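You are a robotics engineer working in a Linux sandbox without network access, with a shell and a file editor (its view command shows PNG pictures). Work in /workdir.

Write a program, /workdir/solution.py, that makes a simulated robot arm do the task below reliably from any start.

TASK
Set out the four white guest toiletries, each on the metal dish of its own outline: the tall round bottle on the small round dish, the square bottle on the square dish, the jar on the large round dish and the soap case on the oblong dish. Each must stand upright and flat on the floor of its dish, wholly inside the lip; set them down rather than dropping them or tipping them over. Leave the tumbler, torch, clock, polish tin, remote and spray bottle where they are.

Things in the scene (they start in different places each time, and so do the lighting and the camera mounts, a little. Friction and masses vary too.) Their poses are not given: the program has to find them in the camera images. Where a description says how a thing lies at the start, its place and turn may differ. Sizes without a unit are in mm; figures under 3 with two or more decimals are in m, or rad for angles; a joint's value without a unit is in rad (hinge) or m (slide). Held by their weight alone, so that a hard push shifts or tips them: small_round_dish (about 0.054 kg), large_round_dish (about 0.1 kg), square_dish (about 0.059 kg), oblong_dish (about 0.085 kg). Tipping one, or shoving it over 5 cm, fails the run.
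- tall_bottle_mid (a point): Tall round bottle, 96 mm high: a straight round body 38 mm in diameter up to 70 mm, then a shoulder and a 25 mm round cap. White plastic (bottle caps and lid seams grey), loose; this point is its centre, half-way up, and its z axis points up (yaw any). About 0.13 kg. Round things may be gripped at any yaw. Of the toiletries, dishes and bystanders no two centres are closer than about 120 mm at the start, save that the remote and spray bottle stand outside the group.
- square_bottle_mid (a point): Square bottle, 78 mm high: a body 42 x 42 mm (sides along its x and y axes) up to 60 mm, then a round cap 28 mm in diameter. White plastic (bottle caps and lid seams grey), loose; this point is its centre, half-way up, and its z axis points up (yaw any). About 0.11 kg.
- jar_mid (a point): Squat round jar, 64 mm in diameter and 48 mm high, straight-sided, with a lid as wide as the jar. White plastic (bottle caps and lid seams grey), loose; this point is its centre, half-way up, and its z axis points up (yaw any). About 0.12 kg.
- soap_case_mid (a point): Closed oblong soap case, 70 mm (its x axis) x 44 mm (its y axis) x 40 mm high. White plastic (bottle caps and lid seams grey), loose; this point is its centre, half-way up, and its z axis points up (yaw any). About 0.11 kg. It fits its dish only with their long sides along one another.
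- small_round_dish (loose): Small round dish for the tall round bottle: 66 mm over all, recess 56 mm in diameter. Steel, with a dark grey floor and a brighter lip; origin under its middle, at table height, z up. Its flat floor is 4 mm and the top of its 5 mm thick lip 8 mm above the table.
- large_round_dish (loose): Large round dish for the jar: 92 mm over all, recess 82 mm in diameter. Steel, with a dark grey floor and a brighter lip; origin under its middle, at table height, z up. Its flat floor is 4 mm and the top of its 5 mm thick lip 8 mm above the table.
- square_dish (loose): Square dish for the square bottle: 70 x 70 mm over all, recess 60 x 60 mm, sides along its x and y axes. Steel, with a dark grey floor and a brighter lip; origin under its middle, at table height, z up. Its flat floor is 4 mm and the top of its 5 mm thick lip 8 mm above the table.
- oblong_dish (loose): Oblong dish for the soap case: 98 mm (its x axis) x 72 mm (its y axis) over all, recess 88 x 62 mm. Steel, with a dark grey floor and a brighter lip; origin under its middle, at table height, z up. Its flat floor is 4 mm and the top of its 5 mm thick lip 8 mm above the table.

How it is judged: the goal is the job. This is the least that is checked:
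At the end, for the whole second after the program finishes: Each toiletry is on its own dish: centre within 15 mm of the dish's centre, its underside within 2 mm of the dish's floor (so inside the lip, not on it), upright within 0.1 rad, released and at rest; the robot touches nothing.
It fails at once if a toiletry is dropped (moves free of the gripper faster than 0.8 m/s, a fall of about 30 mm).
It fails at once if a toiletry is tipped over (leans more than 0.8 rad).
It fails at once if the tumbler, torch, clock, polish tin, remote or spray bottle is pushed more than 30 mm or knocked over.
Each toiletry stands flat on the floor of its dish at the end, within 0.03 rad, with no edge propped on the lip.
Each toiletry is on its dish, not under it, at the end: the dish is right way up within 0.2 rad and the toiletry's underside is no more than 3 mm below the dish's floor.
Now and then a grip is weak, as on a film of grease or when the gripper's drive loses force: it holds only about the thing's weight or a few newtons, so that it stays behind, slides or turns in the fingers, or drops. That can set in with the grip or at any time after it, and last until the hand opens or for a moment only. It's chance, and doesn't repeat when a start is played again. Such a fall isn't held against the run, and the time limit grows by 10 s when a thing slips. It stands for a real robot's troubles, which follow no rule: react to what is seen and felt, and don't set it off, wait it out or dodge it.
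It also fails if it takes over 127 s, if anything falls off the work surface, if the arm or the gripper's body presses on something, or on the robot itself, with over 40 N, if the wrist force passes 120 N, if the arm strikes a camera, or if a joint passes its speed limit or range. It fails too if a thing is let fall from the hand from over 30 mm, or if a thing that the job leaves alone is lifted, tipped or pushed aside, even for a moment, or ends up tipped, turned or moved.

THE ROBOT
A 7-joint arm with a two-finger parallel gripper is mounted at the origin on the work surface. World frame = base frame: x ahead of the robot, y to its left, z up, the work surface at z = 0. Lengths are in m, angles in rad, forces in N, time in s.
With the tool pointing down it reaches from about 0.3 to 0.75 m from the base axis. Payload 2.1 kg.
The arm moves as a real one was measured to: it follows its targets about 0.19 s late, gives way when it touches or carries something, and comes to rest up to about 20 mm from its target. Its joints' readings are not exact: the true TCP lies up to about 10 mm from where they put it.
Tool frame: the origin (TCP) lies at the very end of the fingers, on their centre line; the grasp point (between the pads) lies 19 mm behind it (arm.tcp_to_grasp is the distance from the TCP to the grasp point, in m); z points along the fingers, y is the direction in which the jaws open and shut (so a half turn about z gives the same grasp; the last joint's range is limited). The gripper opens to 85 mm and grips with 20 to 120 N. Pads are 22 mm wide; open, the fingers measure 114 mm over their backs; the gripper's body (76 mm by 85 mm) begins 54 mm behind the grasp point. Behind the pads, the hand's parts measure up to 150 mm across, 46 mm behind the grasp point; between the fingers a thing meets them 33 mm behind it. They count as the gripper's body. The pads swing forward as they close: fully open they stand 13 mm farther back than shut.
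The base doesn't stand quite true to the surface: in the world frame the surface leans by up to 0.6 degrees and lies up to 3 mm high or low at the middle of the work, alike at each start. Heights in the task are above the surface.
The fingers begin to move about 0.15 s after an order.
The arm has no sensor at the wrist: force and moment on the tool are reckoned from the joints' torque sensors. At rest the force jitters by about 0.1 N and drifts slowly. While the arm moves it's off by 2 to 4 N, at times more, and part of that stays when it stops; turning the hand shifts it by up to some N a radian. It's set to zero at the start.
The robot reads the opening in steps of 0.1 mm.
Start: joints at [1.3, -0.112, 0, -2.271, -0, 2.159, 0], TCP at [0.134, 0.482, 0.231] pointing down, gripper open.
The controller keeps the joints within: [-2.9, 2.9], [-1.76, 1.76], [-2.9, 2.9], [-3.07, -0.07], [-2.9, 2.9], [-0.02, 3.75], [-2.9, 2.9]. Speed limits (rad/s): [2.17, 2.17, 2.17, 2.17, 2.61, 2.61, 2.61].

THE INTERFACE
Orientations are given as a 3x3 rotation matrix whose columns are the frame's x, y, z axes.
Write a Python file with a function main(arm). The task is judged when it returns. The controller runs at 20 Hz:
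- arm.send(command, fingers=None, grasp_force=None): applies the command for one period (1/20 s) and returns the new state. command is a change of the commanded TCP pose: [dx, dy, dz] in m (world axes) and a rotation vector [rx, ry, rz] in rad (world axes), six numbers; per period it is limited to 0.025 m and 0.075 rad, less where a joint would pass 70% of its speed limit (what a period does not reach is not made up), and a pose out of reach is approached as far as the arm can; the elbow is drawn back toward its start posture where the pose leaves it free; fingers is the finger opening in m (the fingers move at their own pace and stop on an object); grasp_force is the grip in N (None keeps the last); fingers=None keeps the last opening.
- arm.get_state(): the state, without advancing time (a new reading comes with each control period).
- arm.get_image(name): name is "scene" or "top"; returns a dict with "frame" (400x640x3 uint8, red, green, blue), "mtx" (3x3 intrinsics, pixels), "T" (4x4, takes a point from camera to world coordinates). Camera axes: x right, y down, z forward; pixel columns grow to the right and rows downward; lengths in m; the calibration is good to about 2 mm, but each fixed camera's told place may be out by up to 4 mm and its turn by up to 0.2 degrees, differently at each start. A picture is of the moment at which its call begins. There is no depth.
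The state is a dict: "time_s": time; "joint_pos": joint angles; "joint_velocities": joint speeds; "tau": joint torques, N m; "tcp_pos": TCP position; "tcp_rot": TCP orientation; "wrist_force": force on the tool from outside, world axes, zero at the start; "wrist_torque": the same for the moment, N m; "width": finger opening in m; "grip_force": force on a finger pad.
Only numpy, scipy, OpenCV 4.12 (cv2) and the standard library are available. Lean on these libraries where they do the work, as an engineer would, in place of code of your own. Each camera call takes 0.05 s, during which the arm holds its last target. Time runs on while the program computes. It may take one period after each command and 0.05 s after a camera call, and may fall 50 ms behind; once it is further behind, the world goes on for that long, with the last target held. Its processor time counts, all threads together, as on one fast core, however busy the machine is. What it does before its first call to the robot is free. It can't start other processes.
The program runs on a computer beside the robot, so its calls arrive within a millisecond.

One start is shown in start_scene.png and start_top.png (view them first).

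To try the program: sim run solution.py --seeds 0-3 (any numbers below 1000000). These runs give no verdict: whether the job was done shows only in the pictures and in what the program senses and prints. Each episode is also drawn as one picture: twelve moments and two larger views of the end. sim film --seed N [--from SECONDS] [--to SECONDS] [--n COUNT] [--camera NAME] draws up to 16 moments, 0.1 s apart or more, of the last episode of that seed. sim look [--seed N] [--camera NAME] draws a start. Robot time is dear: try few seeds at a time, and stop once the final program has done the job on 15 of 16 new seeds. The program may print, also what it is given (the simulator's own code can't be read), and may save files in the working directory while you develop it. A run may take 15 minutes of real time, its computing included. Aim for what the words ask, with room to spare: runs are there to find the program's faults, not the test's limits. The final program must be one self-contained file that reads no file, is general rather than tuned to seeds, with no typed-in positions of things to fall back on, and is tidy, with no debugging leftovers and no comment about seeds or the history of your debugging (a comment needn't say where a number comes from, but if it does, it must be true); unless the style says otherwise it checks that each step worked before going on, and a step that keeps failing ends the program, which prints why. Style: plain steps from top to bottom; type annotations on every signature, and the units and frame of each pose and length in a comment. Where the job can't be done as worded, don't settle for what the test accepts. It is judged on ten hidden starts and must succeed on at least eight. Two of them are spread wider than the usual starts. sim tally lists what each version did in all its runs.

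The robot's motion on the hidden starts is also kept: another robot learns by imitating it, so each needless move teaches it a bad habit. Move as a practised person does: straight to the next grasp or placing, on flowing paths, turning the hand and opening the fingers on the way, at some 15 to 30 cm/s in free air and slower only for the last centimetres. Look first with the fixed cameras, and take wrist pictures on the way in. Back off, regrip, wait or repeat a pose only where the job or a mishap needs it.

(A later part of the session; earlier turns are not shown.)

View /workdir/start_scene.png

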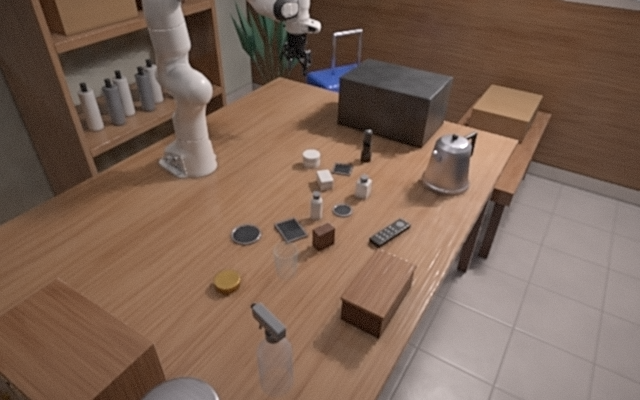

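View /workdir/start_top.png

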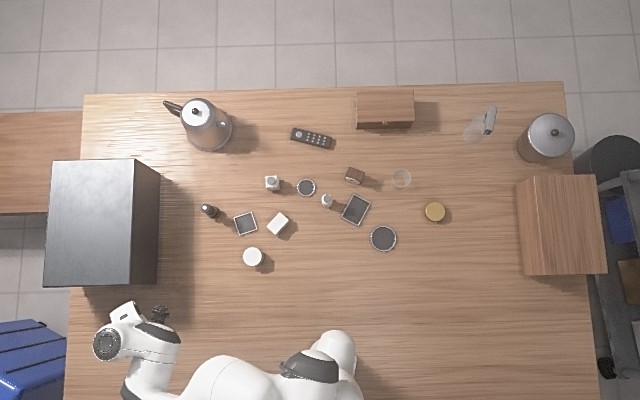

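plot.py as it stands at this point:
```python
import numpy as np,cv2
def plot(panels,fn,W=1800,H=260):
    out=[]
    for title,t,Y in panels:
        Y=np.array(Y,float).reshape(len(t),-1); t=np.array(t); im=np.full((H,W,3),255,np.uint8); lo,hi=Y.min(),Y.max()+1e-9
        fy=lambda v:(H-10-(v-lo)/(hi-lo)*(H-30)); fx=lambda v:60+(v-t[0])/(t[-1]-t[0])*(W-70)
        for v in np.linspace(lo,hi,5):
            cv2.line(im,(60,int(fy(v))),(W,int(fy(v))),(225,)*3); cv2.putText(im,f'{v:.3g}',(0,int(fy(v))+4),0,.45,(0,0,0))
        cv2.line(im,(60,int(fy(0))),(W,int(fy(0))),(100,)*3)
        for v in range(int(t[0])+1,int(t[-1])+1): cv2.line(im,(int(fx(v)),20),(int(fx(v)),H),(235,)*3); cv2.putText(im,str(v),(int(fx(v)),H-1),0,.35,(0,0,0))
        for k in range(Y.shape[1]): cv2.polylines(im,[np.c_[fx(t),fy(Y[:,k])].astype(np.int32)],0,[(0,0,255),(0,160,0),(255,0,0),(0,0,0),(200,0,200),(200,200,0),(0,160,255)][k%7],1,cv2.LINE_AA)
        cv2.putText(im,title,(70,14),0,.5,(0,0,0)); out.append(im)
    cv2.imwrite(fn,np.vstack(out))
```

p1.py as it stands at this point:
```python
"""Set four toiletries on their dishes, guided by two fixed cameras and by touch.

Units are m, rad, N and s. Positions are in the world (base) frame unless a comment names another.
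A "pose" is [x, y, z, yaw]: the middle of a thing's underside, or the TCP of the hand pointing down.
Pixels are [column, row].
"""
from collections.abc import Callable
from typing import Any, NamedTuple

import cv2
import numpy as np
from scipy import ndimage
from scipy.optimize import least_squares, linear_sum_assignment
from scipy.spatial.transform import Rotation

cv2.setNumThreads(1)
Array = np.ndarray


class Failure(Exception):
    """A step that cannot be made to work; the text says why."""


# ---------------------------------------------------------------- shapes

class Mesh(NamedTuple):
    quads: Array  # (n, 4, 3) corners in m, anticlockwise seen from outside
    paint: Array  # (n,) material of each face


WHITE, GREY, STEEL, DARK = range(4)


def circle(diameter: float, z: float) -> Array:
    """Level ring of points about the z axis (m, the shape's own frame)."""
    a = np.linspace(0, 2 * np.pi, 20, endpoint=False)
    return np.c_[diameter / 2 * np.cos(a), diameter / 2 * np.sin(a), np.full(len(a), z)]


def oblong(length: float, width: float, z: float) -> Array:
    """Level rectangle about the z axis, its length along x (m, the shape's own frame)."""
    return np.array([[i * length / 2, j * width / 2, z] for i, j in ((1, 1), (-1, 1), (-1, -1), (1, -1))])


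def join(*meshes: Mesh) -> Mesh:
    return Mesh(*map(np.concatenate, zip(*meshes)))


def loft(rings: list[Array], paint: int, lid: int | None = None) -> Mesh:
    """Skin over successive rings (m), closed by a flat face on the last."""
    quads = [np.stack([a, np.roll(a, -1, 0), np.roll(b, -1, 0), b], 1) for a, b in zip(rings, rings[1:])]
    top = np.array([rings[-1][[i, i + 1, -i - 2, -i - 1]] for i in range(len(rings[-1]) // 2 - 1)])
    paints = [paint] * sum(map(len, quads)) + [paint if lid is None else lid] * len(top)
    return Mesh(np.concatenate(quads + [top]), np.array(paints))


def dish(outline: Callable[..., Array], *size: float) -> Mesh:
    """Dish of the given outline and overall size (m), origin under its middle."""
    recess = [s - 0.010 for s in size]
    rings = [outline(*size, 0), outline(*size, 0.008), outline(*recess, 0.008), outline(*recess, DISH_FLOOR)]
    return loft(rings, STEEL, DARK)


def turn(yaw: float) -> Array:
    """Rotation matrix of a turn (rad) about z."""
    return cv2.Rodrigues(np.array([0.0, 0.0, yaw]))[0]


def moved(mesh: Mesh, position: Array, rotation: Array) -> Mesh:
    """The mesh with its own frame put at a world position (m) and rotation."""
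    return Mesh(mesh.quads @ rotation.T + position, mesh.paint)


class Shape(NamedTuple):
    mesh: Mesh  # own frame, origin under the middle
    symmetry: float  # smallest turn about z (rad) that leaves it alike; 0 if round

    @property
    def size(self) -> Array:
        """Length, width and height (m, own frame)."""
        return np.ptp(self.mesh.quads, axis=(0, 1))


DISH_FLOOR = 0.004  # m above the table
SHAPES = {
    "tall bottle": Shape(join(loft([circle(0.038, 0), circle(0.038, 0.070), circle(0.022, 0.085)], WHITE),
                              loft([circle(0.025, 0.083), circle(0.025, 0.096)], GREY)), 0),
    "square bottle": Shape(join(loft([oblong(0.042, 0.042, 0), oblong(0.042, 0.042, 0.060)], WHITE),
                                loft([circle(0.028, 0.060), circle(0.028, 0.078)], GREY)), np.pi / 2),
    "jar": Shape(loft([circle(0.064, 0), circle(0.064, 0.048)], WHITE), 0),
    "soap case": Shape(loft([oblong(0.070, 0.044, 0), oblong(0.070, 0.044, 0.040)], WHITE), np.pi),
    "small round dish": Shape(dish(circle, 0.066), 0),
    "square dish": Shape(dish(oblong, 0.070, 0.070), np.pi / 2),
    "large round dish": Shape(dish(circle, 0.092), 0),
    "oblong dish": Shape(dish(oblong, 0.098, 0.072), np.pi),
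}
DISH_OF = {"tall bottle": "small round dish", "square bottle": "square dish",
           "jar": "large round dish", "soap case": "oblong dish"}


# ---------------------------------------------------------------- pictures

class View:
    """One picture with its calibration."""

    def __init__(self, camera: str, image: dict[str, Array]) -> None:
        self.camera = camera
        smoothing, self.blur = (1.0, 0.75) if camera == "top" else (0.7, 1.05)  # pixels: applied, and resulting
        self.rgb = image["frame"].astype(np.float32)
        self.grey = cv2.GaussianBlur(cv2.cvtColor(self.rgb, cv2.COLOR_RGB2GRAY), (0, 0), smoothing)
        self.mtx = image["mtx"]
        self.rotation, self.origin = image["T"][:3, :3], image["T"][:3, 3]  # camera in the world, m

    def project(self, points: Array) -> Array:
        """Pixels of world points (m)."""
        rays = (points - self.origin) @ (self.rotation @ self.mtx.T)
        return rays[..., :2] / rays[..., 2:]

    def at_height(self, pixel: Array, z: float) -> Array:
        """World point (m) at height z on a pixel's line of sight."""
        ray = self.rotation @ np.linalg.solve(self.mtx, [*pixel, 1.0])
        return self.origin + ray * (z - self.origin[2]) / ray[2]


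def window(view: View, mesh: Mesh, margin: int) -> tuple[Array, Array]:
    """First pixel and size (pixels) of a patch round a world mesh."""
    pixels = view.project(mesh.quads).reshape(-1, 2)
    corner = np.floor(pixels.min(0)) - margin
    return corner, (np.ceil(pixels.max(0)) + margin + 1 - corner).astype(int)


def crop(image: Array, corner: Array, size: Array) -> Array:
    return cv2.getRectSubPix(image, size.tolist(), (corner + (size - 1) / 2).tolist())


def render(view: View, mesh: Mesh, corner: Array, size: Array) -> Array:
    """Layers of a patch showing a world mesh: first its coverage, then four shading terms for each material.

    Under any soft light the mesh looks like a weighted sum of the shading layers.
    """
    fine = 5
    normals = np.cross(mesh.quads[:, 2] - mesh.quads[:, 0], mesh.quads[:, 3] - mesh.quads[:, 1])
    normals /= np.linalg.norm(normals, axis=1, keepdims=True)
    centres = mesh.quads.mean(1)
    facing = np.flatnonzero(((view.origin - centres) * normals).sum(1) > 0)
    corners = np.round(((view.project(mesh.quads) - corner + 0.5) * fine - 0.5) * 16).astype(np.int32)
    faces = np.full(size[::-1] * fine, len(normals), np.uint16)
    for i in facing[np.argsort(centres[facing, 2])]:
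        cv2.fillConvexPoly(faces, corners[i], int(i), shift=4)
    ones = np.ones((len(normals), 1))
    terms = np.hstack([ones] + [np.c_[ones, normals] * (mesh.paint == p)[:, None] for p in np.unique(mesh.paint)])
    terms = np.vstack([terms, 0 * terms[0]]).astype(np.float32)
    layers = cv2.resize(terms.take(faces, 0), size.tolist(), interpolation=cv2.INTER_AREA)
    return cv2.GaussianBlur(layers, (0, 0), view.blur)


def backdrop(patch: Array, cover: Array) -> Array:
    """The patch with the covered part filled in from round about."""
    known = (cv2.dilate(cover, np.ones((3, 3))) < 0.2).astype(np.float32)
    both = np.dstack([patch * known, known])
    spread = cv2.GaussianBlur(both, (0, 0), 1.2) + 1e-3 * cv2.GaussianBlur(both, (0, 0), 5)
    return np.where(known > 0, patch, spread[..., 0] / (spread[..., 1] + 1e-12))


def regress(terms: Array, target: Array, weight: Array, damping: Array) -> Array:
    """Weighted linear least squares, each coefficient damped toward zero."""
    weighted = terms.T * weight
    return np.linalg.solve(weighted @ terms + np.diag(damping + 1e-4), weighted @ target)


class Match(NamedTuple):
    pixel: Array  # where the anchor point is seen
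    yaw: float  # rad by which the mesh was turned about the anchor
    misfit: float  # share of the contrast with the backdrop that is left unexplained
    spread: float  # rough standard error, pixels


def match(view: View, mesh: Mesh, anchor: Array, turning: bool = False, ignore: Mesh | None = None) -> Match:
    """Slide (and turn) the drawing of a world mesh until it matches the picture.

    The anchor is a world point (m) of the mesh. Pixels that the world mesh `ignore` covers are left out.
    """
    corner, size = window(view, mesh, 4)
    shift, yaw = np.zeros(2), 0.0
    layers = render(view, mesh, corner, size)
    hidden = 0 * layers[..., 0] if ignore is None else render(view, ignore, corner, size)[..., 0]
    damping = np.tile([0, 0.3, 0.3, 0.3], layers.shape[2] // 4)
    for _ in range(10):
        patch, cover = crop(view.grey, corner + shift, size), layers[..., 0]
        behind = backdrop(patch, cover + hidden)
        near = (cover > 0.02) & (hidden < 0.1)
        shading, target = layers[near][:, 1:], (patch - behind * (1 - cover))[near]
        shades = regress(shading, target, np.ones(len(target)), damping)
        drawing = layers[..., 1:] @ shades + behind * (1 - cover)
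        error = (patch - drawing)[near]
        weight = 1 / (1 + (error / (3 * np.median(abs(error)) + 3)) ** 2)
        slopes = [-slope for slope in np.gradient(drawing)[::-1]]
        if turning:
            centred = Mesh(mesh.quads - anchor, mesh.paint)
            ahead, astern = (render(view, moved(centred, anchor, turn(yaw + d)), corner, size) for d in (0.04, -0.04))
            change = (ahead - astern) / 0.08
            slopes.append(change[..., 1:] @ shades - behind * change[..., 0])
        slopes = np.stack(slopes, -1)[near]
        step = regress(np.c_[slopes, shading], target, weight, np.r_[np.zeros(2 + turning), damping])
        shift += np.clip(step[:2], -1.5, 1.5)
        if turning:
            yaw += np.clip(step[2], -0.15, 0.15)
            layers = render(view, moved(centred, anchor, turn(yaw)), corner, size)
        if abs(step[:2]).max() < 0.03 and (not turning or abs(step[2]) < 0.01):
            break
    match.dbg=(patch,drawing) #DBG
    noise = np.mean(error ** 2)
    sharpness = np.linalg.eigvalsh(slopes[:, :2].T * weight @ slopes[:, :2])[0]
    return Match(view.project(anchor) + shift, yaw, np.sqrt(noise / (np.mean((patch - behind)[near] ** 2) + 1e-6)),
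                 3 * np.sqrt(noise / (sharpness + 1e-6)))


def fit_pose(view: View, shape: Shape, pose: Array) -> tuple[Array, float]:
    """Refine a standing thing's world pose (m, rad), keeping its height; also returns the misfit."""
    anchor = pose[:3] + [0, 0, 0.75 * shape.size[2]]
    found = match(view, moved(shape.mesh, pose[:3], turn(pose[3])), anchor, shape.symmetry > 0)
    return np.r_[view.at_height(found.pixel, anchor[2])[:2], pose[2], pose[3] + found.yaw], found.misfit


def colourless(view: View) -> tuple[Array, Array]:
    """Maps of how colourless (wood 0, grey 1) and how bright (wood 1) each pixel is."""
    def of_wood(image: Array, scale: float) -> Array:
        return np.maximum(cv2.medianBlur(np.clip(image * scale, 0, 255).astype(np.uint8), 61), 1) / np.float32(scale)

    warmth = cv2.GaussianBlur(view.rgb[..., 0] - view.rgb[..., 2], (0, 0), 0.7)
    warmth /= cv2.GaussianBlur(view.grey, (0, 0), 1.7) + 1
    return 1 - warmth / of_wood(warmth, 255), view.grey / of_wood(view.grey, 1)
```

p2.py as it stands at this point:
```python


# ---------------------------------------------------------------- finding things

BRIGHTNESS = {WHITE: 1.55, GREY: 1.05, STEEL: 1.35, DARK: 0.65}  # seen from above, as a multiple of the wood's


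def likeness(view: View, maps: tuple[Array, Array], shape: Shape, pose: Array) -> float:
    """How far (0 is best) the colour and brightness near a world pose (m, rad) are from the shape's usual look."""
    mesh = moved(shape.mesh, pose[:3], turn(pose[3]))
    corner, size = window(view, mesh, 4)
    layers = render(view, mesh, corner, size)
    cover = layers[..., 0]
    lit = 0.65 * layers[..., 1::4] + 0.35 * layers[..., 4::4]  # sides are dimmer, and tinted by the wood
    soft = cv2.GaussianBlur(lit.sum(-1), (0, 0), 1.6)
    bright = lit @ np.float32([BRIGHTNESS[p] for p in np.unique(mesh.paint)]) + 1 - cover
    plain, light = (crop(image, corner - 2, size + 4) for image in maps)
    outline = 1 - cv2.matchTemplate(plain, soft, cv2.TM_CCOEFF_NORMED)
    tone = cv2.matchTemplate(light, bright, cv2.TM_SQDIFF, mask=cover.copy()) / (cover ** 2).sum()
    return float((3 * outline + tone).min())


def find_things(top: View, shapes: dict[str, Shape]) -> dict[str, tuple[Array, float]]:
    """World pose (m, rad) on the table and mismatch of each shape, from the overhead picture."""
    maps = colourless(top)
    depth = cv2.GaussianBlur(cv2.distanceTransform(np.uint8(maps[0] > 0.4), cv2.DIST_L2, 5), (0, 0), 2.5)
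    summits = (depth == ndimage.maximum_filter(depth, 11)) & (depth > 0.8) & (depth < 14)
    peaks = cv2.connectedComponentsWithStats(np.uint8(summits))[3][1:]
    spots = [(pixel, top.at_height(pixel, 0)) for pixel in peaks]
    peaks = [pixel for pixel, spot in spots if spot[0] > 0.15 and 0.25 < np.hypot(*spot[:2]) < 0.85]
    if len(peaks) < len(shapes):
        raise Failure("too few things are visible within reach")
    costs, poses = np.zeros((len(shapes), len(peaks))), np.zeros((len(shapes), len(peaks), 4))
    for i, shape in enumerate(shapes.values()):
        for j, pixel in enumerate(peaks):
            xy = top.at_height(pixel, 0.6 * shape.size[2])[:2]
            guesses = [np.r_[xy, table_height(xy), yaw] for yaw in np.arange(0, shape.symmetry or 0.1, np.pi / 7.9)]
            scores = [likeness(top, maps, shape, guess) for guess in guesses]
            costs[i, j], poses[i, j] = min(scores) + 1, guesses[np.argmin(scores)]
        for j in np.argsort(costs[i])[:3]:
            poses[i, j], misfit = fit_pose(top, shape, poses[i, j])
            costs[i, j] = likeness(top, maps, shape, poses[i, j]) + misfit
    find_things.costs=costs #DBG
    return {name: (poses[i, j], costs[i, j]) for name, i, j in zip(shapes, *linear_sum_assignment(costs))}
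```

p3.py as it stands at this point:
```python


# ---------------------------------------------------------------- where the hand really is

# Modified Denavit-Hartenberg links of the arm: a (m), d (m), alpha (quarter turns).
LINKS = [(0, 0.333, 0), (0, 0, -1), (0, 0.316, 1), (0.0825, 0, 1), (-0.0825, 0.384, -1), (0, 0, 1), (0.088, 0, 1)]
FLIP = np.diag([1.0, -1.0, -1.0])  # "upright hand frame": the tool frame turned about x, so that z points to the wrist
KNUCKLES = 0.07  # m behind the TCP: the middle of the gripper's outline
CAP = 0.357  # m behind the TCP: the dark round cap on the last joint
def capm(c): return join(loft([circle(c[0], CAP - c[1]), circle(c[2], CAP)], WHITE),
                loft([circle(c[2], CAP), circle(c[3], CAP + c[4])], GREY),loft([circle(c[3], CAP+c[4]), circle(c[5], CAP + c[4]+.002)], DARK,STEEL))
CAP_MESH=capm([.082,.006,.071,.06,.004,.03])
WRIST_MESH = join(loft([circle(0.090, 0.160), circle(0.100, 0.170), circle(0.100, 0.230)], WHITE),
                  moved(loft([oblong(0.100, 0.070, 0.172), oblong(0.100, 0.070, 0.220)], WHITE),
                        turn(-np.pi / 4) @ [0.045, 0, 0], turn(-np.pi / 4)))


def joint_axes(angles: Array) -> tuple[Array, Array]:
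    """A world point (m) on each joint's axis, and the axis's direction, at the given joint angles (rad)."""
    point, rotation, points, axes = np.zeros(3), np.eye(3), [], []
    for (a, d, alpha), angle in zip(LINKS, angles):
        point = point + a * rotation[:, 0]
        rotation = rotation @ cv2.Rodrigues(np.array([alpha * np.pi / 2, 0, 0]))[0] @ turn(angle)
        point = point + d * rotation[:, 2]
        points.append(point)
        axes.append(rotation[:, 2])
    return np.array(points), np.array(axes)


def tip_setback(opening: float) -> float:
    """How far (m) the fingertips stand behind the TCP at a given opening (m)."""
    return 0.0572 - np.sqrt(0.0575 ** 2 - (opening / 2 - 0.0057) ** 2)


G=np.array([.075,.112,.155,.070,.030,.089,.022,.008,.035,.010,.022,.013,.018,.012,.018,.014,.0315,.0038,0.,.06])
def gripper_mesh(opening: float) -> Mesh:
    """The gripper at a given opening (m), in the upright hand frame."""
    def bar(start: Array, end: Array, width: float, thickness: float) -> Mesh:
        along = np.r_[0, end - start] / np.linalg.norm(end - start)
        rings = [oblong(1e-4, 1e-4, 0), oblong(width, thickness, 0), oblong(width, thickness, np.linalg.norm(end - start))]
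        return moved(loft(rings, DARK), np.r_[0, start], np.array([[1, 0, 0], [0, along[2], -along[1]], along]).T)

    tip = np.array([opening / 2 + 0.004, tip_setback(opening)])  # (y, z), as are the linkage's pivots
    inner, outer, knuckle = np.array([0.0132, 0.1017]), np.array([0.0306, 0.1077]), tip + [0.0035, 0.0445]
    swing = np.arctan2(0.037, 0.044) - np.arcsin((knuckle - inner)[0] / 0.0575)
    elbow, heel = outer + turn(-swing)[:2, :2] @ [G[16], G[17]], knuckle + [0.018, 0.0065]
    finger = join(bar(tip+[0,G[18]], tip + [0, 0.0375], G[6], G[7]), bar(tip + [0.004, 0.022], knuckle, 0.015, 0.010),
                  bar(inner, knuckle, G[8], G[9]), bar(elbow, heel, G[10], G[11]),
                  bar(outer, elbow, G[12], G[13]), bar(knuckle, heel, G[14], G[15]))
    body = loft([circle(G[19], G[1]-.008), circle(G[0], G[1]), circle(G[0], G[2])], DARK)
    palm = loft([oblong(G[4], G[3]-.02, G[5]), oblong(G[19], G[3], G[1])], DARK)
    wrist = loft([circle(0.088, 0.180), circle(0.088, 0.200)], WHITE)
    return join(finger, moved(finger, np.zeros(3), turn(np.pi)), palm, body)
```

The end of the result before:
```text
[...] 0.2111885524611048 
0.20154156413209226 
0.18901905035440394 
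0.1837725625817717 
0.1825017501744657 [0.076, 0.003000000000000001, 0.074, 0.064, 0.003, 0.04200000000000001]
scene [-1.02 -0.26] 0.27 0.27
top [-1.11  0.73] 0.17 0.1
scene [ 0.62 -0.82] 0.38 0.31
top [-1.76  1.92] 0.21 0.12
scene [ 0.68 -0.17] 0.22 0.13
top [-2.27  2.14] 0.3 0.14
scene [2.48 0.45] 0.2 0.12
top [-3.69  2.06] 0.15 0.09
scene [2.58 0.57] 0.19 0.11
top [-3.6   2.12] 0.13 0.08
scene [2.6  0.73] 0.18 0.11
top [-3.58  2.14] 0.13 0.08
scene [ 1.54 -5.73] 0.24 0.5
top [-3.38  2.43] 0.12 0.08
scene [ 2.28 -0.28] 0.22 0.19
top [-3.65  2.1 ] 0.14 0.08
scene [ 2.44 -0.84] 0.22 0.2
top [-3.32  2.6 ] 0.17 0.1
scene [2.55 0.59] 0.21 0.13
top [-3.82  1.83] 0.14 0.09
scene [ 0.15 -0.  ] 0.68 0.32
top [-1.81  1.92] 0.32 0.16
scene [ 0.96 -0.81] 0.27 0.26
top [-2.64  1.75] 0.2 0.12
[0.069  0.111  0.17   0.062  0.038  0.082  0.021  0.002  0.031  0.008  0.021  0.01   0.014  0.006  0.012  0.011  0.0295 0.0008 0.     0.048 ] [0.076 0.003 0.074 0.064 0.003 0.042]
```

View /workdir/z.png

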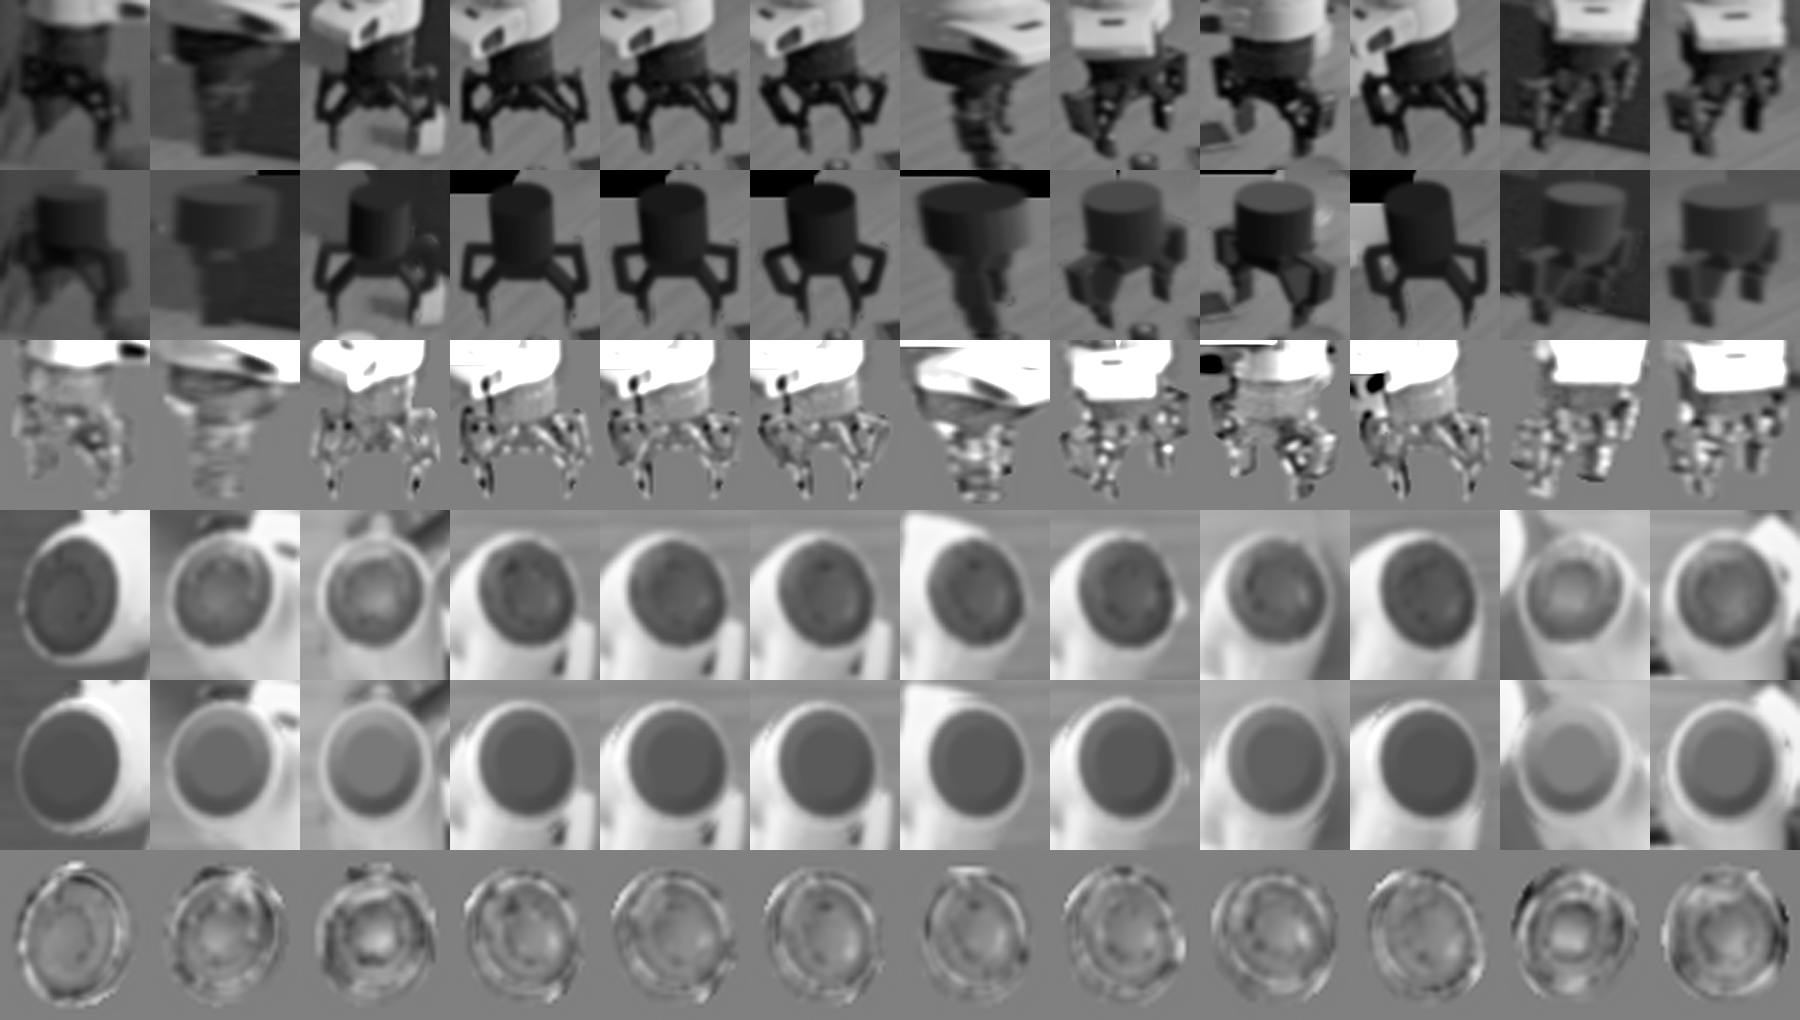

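```bash
cd /workdir; python3 - <<'E'
s=open('p1.py').read()
s=s.replace("    spread: float  # rough standard error, pixels","    covariance: Array  # rough uncertainty of the pixel, pixels squared")
a=s.index("    noise = np.mean(error ** 2)"); b=s.index("def fit_pose")
s=s[:a]+'''    noise, contrast = (error ** 2).sum() + 1, ((patch - behind)[near] ** 2).sum() + 1
    sharpness = slopes[:, :2].T * weight @ slopes[:, :2] + 1e-3 * np.eye(2)
    covariance = 9 * noise / (len(error) + 1) * np.linalg.inv(sharpness)
    return Match(view.project(anchor) + shift, yaw, np.sqrt(noise / contrast), covariance)


'''+s[b:]
s=s.replace("import Callable","import Callable, Iterator").replace("from typing","from itertools import permutations\nfrom typing").replace("from scipy.spatial.transform","from scipy.spatial import KDTree\nfrom scipy.spatial.transform").replace("least_squares, ","")
open('p1.py','w').write(s)
s=open('p2.py').read().replace("table_height(xy)","0"); open('p2.py','w').write(s)
E
cat > p3.py <<'E'


# ---------------------------------------------------------------- where the hand really is

# Modified Denavit-Hartenberg links of the arm: a (m), d (m), alpha (quarter turns).
LINKS = [(0, 0.333, 0), (0, 0, -1), (0, 0.316, 1), (0.0825, 0, 1), (-0.0825, 0.384, -1), (0, 0, 1), (0.088, 0, 1)]
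FLIP = np.diag([1.0, -1.0, -1.0])  # the "hand frame" is the tool frame turned about x, so that z points to the wrist
KNUCKLES = 0.07  # m, hand frame z: the middle of the gripper's outline
CAP = 0.349  # m, hand frame z: the dark round cap on the last joint
CAP_MESH = join(loft([circle(0.076, CAP - 0.003), circle(0.074, CAP)], WHITE),
                loft([circle(0.074, CAP), circle(0.064, CAP + 0.003)], GREY),
                loft([circle(0.064, CAP + 0.003), circle(0.042, CAP + 0.005)], DARK, STEEL))
HANDLE = turn(-np.pi / 4)  # hand frame: the wrist's handle sticks out along this rotation's x axis
WRIST_MESH = join(loft([circle(0.090, 0.160), circle(0.100, 0.170), circle(0.100, 0.230)], WHITE),
                  moved(loft([oblong(0.1, 0.07, 0.172), oblong(0.1, 0.07, 0.220)], WHITE), 0.045 * HANDLE[:, 0], HANDLE))


def joint_axes(angles: Array) -> tuple[Array, Array]:
    """A world point (m) on each joint's axis, and the axis's direction, at the given joint angles (rad)."""
    point, rotation, points, axes = np.zeros(3), np.eye(3), [], []
    for (a, d, alpha), angle in zip(LINKS, angles):
        point = point + a * rotation[:, 0]
        rotation = rotation @ cv2.Rodrigues(np.array([alpha * np.pi / 2, 0, 0]))[0] @ turn(angle)
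        point = point + d * rotation[:, 2]
        points.append(point)
        axes.append(rotation[:, 2])
    return np.array(points), np.array(axes)


G=np.array([.069,.111,.17,.062,.038,.082,.021,.004,.031,.008,.021,.01,.014,.006,.012,.011,.0295,.0008,0.,.048])
def gripper_mesh(opening: float) -> Mesh:
    """The gripper at a given opening (m), in the hand frame (m)."""
    def bar(start: Array, end: Array, width: float, thickness: float) -> Mesh:
        length = np.linalg.norm(end - start)
        y, z = (end - start) / length
        rings = [oblong(1e-4, 1e-4, 0), oblong(width, thickness, 0), oblong(width, thickness, length)]
        return moved(loft(rings, DARK), np.r_[0, start], np.array([[1, 0, 0], [0, z, y], [0, -y, z]]))

    # Each finger is a four-bar linkage; its pivots are given as (y, z).
    swing = np.arcsin((opening / 2 - 0.0057) / 0.0575)
    inner, outer = np.array([0.0132, 0.1017]), np.array([0.0306, 0.1077])
    knuckle = inner + 0.0575 * np.array([np.sin(swing), -np.cos(swing)])
    elbow = outer + turn(swing - 0.7)[:2, :2] @ [G[16], G[17]]
    heel, tip = knuckle + [0.018, 0.0065], knuckle - [0.0035, 0.0445]
    finger = join(bar(tip+[0,G[18]], tip + [0, 0.0375], G[6], G[7]), bar(tip + [0.004, 0.022], knuckle, 0.015, 0.010),
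                  bar(inner, knuckle, G[8], G[9]), bar(elbow, heel, G[10], G[11]),
                  bar(outer, elbow, G[12], G[13]), bar(knuckle, heel, G[14], G[15]))
    body = loft([circle(G[19], G[1]-.008), circle(G[0], G[1]), circle(G[0], G[2])], DARK)
    palm = loft([oblong(G[4], G[3]-.02, G[5]), oblong(G[19], G[3], G[1])], DARK)
    return join(finger, moved(finger, np.zeros(3), turn(np.pi)), palm, body)


class Calibration:
    """Estimates the small errors of cameras, table and joint readings from all that the cameras have seen.

    Things are placed where the overhead camera, as told, sees them on a table at z = 0. `offset` turns the
    arm's reading into that same reckoning of the world frame.
    """

    PART = {"top": slice(0, 6), "scene": slice(6, 12), "table": slice(12, 15), "joints": slice(15, 22)}
    # Expected sizes: each camera's shift (m) and turn (rad), the table's height (m) and slopes, the joints (rad).
    PRIOR = np.array(([0.003] * 3 + [0.0025] * 3) * 2 + [0.002, 0.005, 0.005] + [0.005] * 7)

    def __init__(self, top: View) -> None:
        self.top = top
        self.errors = np.zeros(len(self.PRIOR))
        self.equations: list[Array] = []

    def camera_effect(self, view: View, point: Array) -> Array:
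        """How the errors seem to move a world point (m) for one camera."""
        effect = np.zeros((3, len(self.PRIOR)))
        effect[:, self.PART[view.camera]] = np.c_[np.eye(3), np.cross(np.eye(3), point - view.origin).T]
        return effect

    def joint_effect(self, angles: Array, point: Array) -> Array:
        """How the errors move a world point (m) of the hand, at the given joint angles (rad)."""
        effect = np.zeros((3, len(self.PRIOR)))
        points, axes = joint_axes(angles)
        effect[:, self.PART["joints"]] = np.cross(axes, point - points).T
        return effect

    def table_effect(self, point: Array) -> Array:
        """How the errors move a world point (m) that was located from the overhead picture."""
        effect = -self.camera_effect(self.top, point)
        rise = -effect[2]
        rise[self.PART["table"]] = 1, point[0] - 0.5, point[1]
        ray = point - self.top.origin
        return effect + np.outer(ray / ray[2], rise)

    def observe(self, view: View, mesh: Mesh, anchor: Array, effect: Array, ignore: Mesh | None = None) -> None:
        """Find a world mesh in a picture and refit the errors; `effect` is theirs on its anchor (m, world)."""
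        effect = effect + self.camera_effect(view, anchor)
        shift = effect @ self.errors
        found = match(view, moved(mesh, shift, np.eye(3)), anchor + shift,
                      ignore=ignore and moved(ignore, shift, np.eye(3)))
        self.last=(found,view.project(anchor+shift)) #DBG
        if found.misfit > 0.55:
            return
        pixel = view.project(anchor)
        slope = (view.project(anchor + 1e-3 * np.eye(3)) - pixel).T / 1e-3
        noise = np.linalg.cholesky(found.covariance + 0.15 ** 2 * np.eye(2))
        self.equations.append(np.linalg.solve(noise, np.c_[slope @ effect, found.pixel - pixel]))
        system = np.vstack(self.equations)
        terms, seen, weight = system[:, :-1], system[:, -1], np.ones(len(system))
        for _ in range(8):  # reweighting, so that a false match does little harm
            self.errors = self.PRIOR * regress(terms * self.PRIOR, seen, weight, np.ones(len(self.PRIOR)))
            weight = np.repeat(1 / (1 + ((terms @ self.errors - seen).reshape(-1, 2) ** 2).sum(1) / 4), 2)

    def observe_thing(self, scene: View, shape: Shape, pose: Array) -> None:
        """Tie the two cameras together by a thing whose world pose (m, rad) came from overhead."""
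        anchor = pose[:3] + [0, 0, 0.75 * shape.size[2]]
        self.observe(scene, moved(shape.mesh, pose[:3], turn(pose[3])), anchor, self.table_effect(anchor))

    def observe_hand(self, view: View, state: dict[str, Any], held: Mesh | None) -> None:
        """Use the wrist's cap (overhead) or the gripper (from the side); `held` is in the hand frame (m)."""
        position, rotation = state["tcp_pos"], state["tcp_rot"] @ FLIP
        if view.camera == "top":
            mesh, height, ignore = CAP_MESH, CAP, None
        else:
            mesh, height = gripper_mesh(state["width"]), KNUCKLES
            ignore = moved(join(WRIST_MESH, held) if held else WRIST_MESH, position, rotation)
        anchor = position + height * rotation[:, 2]
        effect = self.joint_effect(state["joint_pos"], anchor)
        self.observe(view, moved(mesh, position, rotation), anchor, effect, ignore)

    def offset(self, state: dict[str, Any]) -> Array:
        """What to add (m, world axes) to the TCP's reading to get its place among the things."""
        point = state["tcp_pos"]
        return (self.joint_effect(state["joint_pos"], point) - self.table_effect(point * [1, 1, 0])) @ self.errors
E
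cat > p4.py <<'E'


# ---------------------------------------------------------------- moving

PERIOD = 0.05  # s
LAG = 0.19  # s by which the arm follows its targets
CRUISE, CREEP, ACCELERATION = 0.28, 0.03, 0.7  # m/s, m/s, m/s^2
TURN_RADIUS = 0.25  # m of travel that one rad of turning counts for
CLEAR_HEIGHT = 0.16  # m above the table; the tallest thing in the group, the torch, is 0.13 m high
GRIP = 50.0  # N


def arch(start: Array, goal: Array, height: float) -> Array:
    """World poses (m, rad) that go up from start, over at a world height (m) and down to goal, corners rounded."""
    span = max(np.linalg.norm(goal[:2] - start[:2]), 0.01)
    height = max(height, start[2], goal[2])
    run, rise, fall = min(0.12, span / 2), min(0.10, height - start[2]), min(0.10, height - goal[2])
    t = np.linspace(0, 1, 30)[:, None]
    bezier = np.c_[(1 - t) ** 2, 2 * t * (1 - t), t ** 2]
    along, z = np.vstack([[0, start[2]], bezier @ [[0, height - rise], [0, height], [run, height]],
                          np.linspace([run, height], [span - run, height], 30),
                          bezier @ [[span - run, height], [span, height], [span, height - fall]], [span, goal[2]]]).T
    path = start + np.outer(along / span, goal - start)
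    path[:, 2] = z
    radius = np.hypot(path[:, 0], path[:, 1])
    bulge = max(0, min(0.36, radius[0], radius[-1]) - radius.min())  # keeps away from the robot's own base
    path[:, :2] *= (1 + bulge * np.sin(np.pi * along / span) / radius)[:, None]
    return path


class Hand:
    """Steers the downward-pointing hand to world poses, making up for friction, sag and reading errors."""

    def __init__(self, arm: Any, calibration: Calibration) -> None:
        self.arm, self.calibration = arm, calibration
        self.state = arm.get_state()
        self.offset = np.zeros(3)  # m, world axes: the calibration's offset, eased in
        x_axis = self.state["tcp_rot"][:, 0]
        self.target = np.r_[self.state["tcp_pos"], np.arctan2(x_axis[1], x_axis[0])]  # world pose, m and rad
        self.history = [np.r_[self.state["time_s"], self.target]]  # recent targets with their times
        self.error = np.zeros(6)  # m and rad, world axes
        self.opening = self.state["width"]  # m, as ordered
        self.held: Mesh | None = None  # hand frame

    @property
    def position(self) -> Array:
        """Best estimate of the TCP's world position (m)."""
        return self.state["tcp_pos"] + self.offset

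    def look(self, camera: str) -> View:
        """Take a picture, and use it to improve the calibration."""
        state = self.arm.get_state()
        view = View(camera, self.arm.get_image(camera))
        self.calibration.observe_hand(view, state, self.held)
        return view

    def step(self, target: Array, free: bool = True) -> None:
        """Command a world pose (m, rad) for one period. Errors are fed back only while the hand is free to move."""
        now = self.arm.get_state()["time_s"]
        times, *poses = np.transpose(self.history)
        due = np.array([np.interp(self.state["time_s"] - LAG, times, values) for values in poses])
        self.offset += 0.3 * (self.calibration.offset(self.state) - self.offset)
        twist = Rotation.from_matrix(turn(due[3]) @ FLIP @ self.state["tcp_rot"].T).as_rotvec()
        error = np.r_[due[:3] - self.position, twist]
        command = np.insert(target - self.target, 3, [0, 0])
        if free:
            limit = np.repeat([0.005, 0.02], 3)
            command += 0.4 * (error - self.error) + 3.0 * PERIOD * np.clip(error, -limit, limit)
        self.target, self.error = target.copy(), error
        self.history = self.history[-10:] + [np.r_[now, target]]
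        self.state = self.arm.send(command, fingers=self.opening, grasp_force=GRIP)

    def follow(self, path: Array, creep: float = 0.0) -> Iterator[float]:
        """Move along world poses (m, rad), slowly for the last `creep` m. Yields the way left (m) each period."""
        marks = np.r_[0, np.cumsum(np.linalg.norm(np.diff(path, axis=0) * [1, 1, 1, TURN_RADIUS], axis=1))]
        left, speed = marks[-1], 0.0
        while left > 0:
            speed = min(CRUISE, speed + ACCELERATION * PERIOD, np.sqrt(CREEP ** 2 + ACCELERATION * max(left - creep, 0)))
            left = max(left - speed * PERIOD, 0)
            self.step(np.array([np.interp(marks[-1] - left, marks, values) for values in path.T]))
            yield left

    def settle(self) -> None:
        """Let the arm catch up with its target."""
        for _ in range(20):
            if np.linalg.norm(self.position - self.target[:3]) < 0.003:
                return
            self.step(self.target)

    def set_fingers(self, opening: float) -> None:
        """Order an opening (m) and wait until the fingers stop; the wait is used for pictures."""
        self.opening = opening
        self.step(self.target, free=False)
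        self.look("scene")
        self.look("top")
        self.step(self.target, free=False)
        for _ in range(20):
            before = self.state["width"]
            self.step(self.target, free=False)
            arrived = abs(self.state["width"] - opening) < 0.002
            if arrived or (opening < before < self.state["width"] + 0.0003 and self.state["grip_force"] > GRIP / 2):
                return


# ---------------------------------------------------------------- planning

def grip_height(name: str) -> float:
    """Height (m) of the TCP above the toiletry's underside: pads on its body, palm clear of its top."""
    return max(0.010, SHAPES[name].size[2] - 0.047)


def next_toiletry(here: Array, names: list[str], poses: dict[str, Array]) -> str:
    """The first toiletry of the shortest round from a world position (m)."""
    def empty_travel(order: tuple[str, ...]) -> float:
        starts = [here] + [poses[DISH_OF[name]] for name in order]
        return sum(np.linalg.norm(poses[name][:2] - start[:2]) for name, start in zip(order, starts))

    return min(permutations(names), key=empty_travel)[0]


def find_clutter(top: View, poses: dict[str, Array]) -> Array:
    """Overhead pixels that show neither wood nor one of the things at the given world poses (m, rad)."""
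    known = np.zeros(top.grey.shape, np.uint8)
    for name, pose in poses.items():
        pixels = top.project(moved(SHAPES[name].mesh, pose[:3], turn(pose[3])).quads).reshape(-1, 2)
        cv2.fillConvexPoly(known, cv2.convexHull(np.int32(pixels.round())), 1)
    return np.argwhere((colourless(top)[0] > 0.13) & (cv2.dilate(known, np.ones((9, 9))) == 0))[:, ::-1]


def choose_yaws(name: str, poses: dict[str, Array], yaw_now: float, top: View, clutter: Array) -> tuple[float, float]:
    """World yaws (rad) of the hand for picking and for placing: little turning, and room for its wide parts."""
    others = [top.project(moved(SHAPES[other].mesh, poses[other][:3], turn(poses[other][3])).quads).reshape(-1, 2)
              for other in DISH_OF if other != name]
    obstacles = KDTree(np.vstack([clutter, *others]))
    wide_parts = np.array([[0, 0.07, 0.08], [0, -0.07, 0.08], HANDLE @ [0.095, 0, 0.19]])  # m, hand frame

    def options(pose: Array) -> tuple[Array, Array]:
        yaws = pose[3] + np.arange(-30, 31) * (SHAPES[name].symmetry or np.pi / 16)
        last_joint = np.arctan2(pose[1], pose[0]) - yaws
        yaws, last_joint = yaws[abs(last_joint) < 2.4], last_joint[abs(last_joint) < 2.4]
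        points = np.array([wide_parts @ turn(yaw).T for yaw in yaws]) + pose[:3] + [0, 0, grip_height(name)]
        room = obstacles.query(top.project(points))[0]  # pixels
        return yaws, 8 * (np.clip(1 - room / 9, 0, 1) ** 2).sum(1) + 0.15 * last_joint ** 2

    (picks, pick_costs), (places, place_costs) = options(poses[name]), options(poses[DISH_OF[name]])
    costs = (pick_costs + 0.7 * abs(picks - yaw_now))[:, None] + place_costs + abs(picks[:, None] - places)
    i, j = np.unravel_index(costs.argmin(), costs.shape)
    return picks[i], places[j]
E
cat > p5.py <<'E'


# ---------------------------------------------------------------- the steps

def approach(hand: Hand, path: Array, creep: float) -> Iterator[float]:
    """Follow a path like Hand.follow, with a look at the hand from each camera as it starts to come down."""
    looks = [(0.21, "top"), (0.15, "scene")]  # m of way left
    for left in hand.follow(path, creep):
        if looks and left < looks[0][0]:
            hand.look(looks.pop(0)[1])
        yield left


def pick(hand: Hand, name: str, pose: Array, yaw: float) -> Array | None:
    shape = SHAPES[name]
    goal = np.r_[pose[:2], pose[2] + grip_height(name), yaw]
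    for left in approach(hand, arch(hand.target, goal, CLEAR_HEIGHT), 0.003):
        if left < 0.25:
            hand.opening = min(0.085, shape.size[1] + 0.030)
    hand.settle()
    hand.set_fingers(0.0)
    inside = turn(-yaw) @ (pose[:3] - hand.position)
    print(name,'picked t',hand.state['time_s'],'inside',inside*1e3,'w',hand.state['width'],hand.state['grip_force'],'off',hand.offset*1e3)
    inside[1]=0
    hand.held = moved(shape.mesh, inside, np.eye(3))
    return inside


def place(hand: Hand, name: str, inside: Array, dish_pose: Array, yaw: float) -> None:
    goal = np.r_[dish_pose[:3] + [0, 0, DISH_FLOOR] - turn(yaw) @ inside, yaw]
    forces = []
    for left in approach(hand, arch(hand.target, goal - [0, 0, 0.02, 0], CLEAR_HEIGHT - inside[2]), 0.032):
        forces.append(hand.state["wrist_force"][2])
        if left < 0.1 and forces[-1] > np.median(forces[-20:]) + 4:
            break
    print(name,'touch t',hand.state['time_s'],(hand.position-goal[:3])*1e3,left)
    hand.step(hand.target + [0, 0, CREEP * LAG, 0], free=False)
    hand.set_fingers(min(0.085, SHAPES[name].size[1] + 0.030))
    hand.held = None


def main(arm: Any) -> None:
    top, scene = (View(camera, arm.get_image(camera)) for camera in ("top", "scene"))
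    poses = {name: pose for name, (pose, _) in find_things(top, SHAPES).items()}
    clutter = find_clutter(top, poses)
    calibration = Calibration(top)
    for name, pose in poses.items():
        calibration.observe_thing(scene, SHAPES[name], pose)
    hand = Hand(arm, calibration)
    hand.look("top")
    todo = list(DISH_OF)
    while todo:
        name = next_toiletry(hand.target, todo, poses)
        a, b = choose_yaws(name, poses, hand.target[3], top, clutter)
        inside = pick(hand, name, poses[name], a)
        place(hand, name, inside, poses[DISH_OF[name]], b)
        poses[name] = poses[DISH_OF[name]] + [0, 0, DISH_FLOOR, 0]
        todo.remove(name)
    for _ in hand.follow(arch(hand.target, np.array([0.17,np.copysign(.32,hand.target[1]),.2,np.copysign(.8,hand.target[1])]), .2)): pass
    hand.settle()
    v=hand.look("top");hand.look("scene")
    for name in DISH_OF:
        p,m=fit_pose(v,SHAPES[name],poses[name]); print(name,(p-poses[name])*1e3,m)
E
cat > wrap.py <<'E'


_main=main
def main(arm):
    import pickle
    np.set_printoptions(precision=1,suppress=True,linewidth=200)
    L={'steps':[],'ims':[]}; H=[]
    oi=Hand.__init__
    def init(self,*a): oi(self,*a); H.append(self)
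    Hand.__init__=init
    class P:
        tcp_to_grasp=arm.tcp_to_grasp
        def get_state(s): return arm.get_state()
        def send(s,c,**k):
            st=arm.send(c,**k); L['steps'].append((np.array(c),st,H[0].target.copy(),H[0].offset.copy(),H[0].error.copy())); return st
        def get_image(s,n):
            st=arm.get_state(); im=arm.get_image(n); L['ims'].append((n,st,im,tuple(H[0].held) if H and H[0].held else None)); return im
    try: _main(P())
    finally:
        k=int(L['ims'][0][2]['T'].sum()*1e6)%1000000; print('KEY',k,'t',round(arm.get_state()['time_s'],1)); pickle.dump(L,open(f'data/k{k}.pkl','wb'))
E
cat > go.sh <<'E'
cat p1.py p2.py p3.py p4.py p5.py > lib.py; cat lib.py wrap.py > dev.py
sim run dev.py --seeds $1 | tee out.txt
awk '/^seed [0-9]+:/{s=$2} /KEY/{print s,$2}' out.txt | tr -d : | while read s k; do mv data/k$k.pkl data/r$s.pkl; done
E
cat > pl.py <<'E'
import pickle,numpy as np,sys
from plot import plot
S=pickle.load(open(f'data/r{sys.argv[1]}.pkl','rb'))['steps']
if len(sys.argv)>2: S=[s for s in S if float(sys.argv[2])<s[1]['time_s']<float(sys.argv[3])]
g=lambda k:np.array([s[1][k] for s in S]); t=g('time_s'); c=lambda i:np.array([s[i] for s in S])
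plot([('z',t,np.c_[c(2)[:,2],g('tcp_pos')[:,2]+c(3)[:,2],g('width')]),('err',t,1e3*c(4)[:,:3]),('rot',t,c(4)[:,3:]),('F',t,g('wrist_force')),('grip',t,g('grip_force')),('off',t,c(3)*1e3)],'p.png',H=220)
E
time bash go.sh 0; python3 pl.py 0
```

View /workdir/p.png

```text
seed 0: ran (43.61 s, 0.61 s of it while the program computed)
  peaks (forces smoothed over 0.04 s; joint_speed as a share of its limit): {'wrist_N': 13.06, 'joint_speed': 0.42}
  printed:
    soap case picked t 6.4917 inside [  1.6  -3.  -10.1] w 0.043508 52.38253355026245 off [6.9 4.7 2.5]
    soap case touch t 11.0917 [ 1.8  1.7 -3.9] 0.010362642404111035
    jar picked t 16.3417 inside [ -3.9   3.9 -13.2] w 0.063027 55.73539316654205 off [5.5 5.6 0.6]
    jar touch t 19.5417 [-1.7 -2.  -3.8] 0.009012403054136047
    tall bottle picked t 23.9417 inside [ -1.5   0.3 -51.3] w 0.036504999999999996 50.152760780583776 off [6.5 5.4 3.1]
    tall bottle touch t 28.3417 [ 2.4  1.3 -1.4] 0.01026545189914086
    square bottle picked t 33.6917 inside [ -0.5   1.1 -31.1] w 0.041422 53.12077581882477 off [7.  4.1 1.9]
    square bottle touch t 38.5417 [ 2.8  1.9 -2.5] 0.012458686622119497
    tall bottle [0.2 4.  0.  0. ] 0.4754523169320263
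    square bottle [2.7 2.  0.  5.4] 0.19596280123685716
    jar [-1.3  0.4  0.   0. ] 0.1404967483604129
    soap case [-4.2  6.4  0.  -8.9] 0.12472359717218402
    KEY 890332 t 42.2
seed 0 drawn, picture: /workdir/pics/film_18_0.png
1 run

real	0m48.238s
user	0m0.046s
sys	0m0.017s
```

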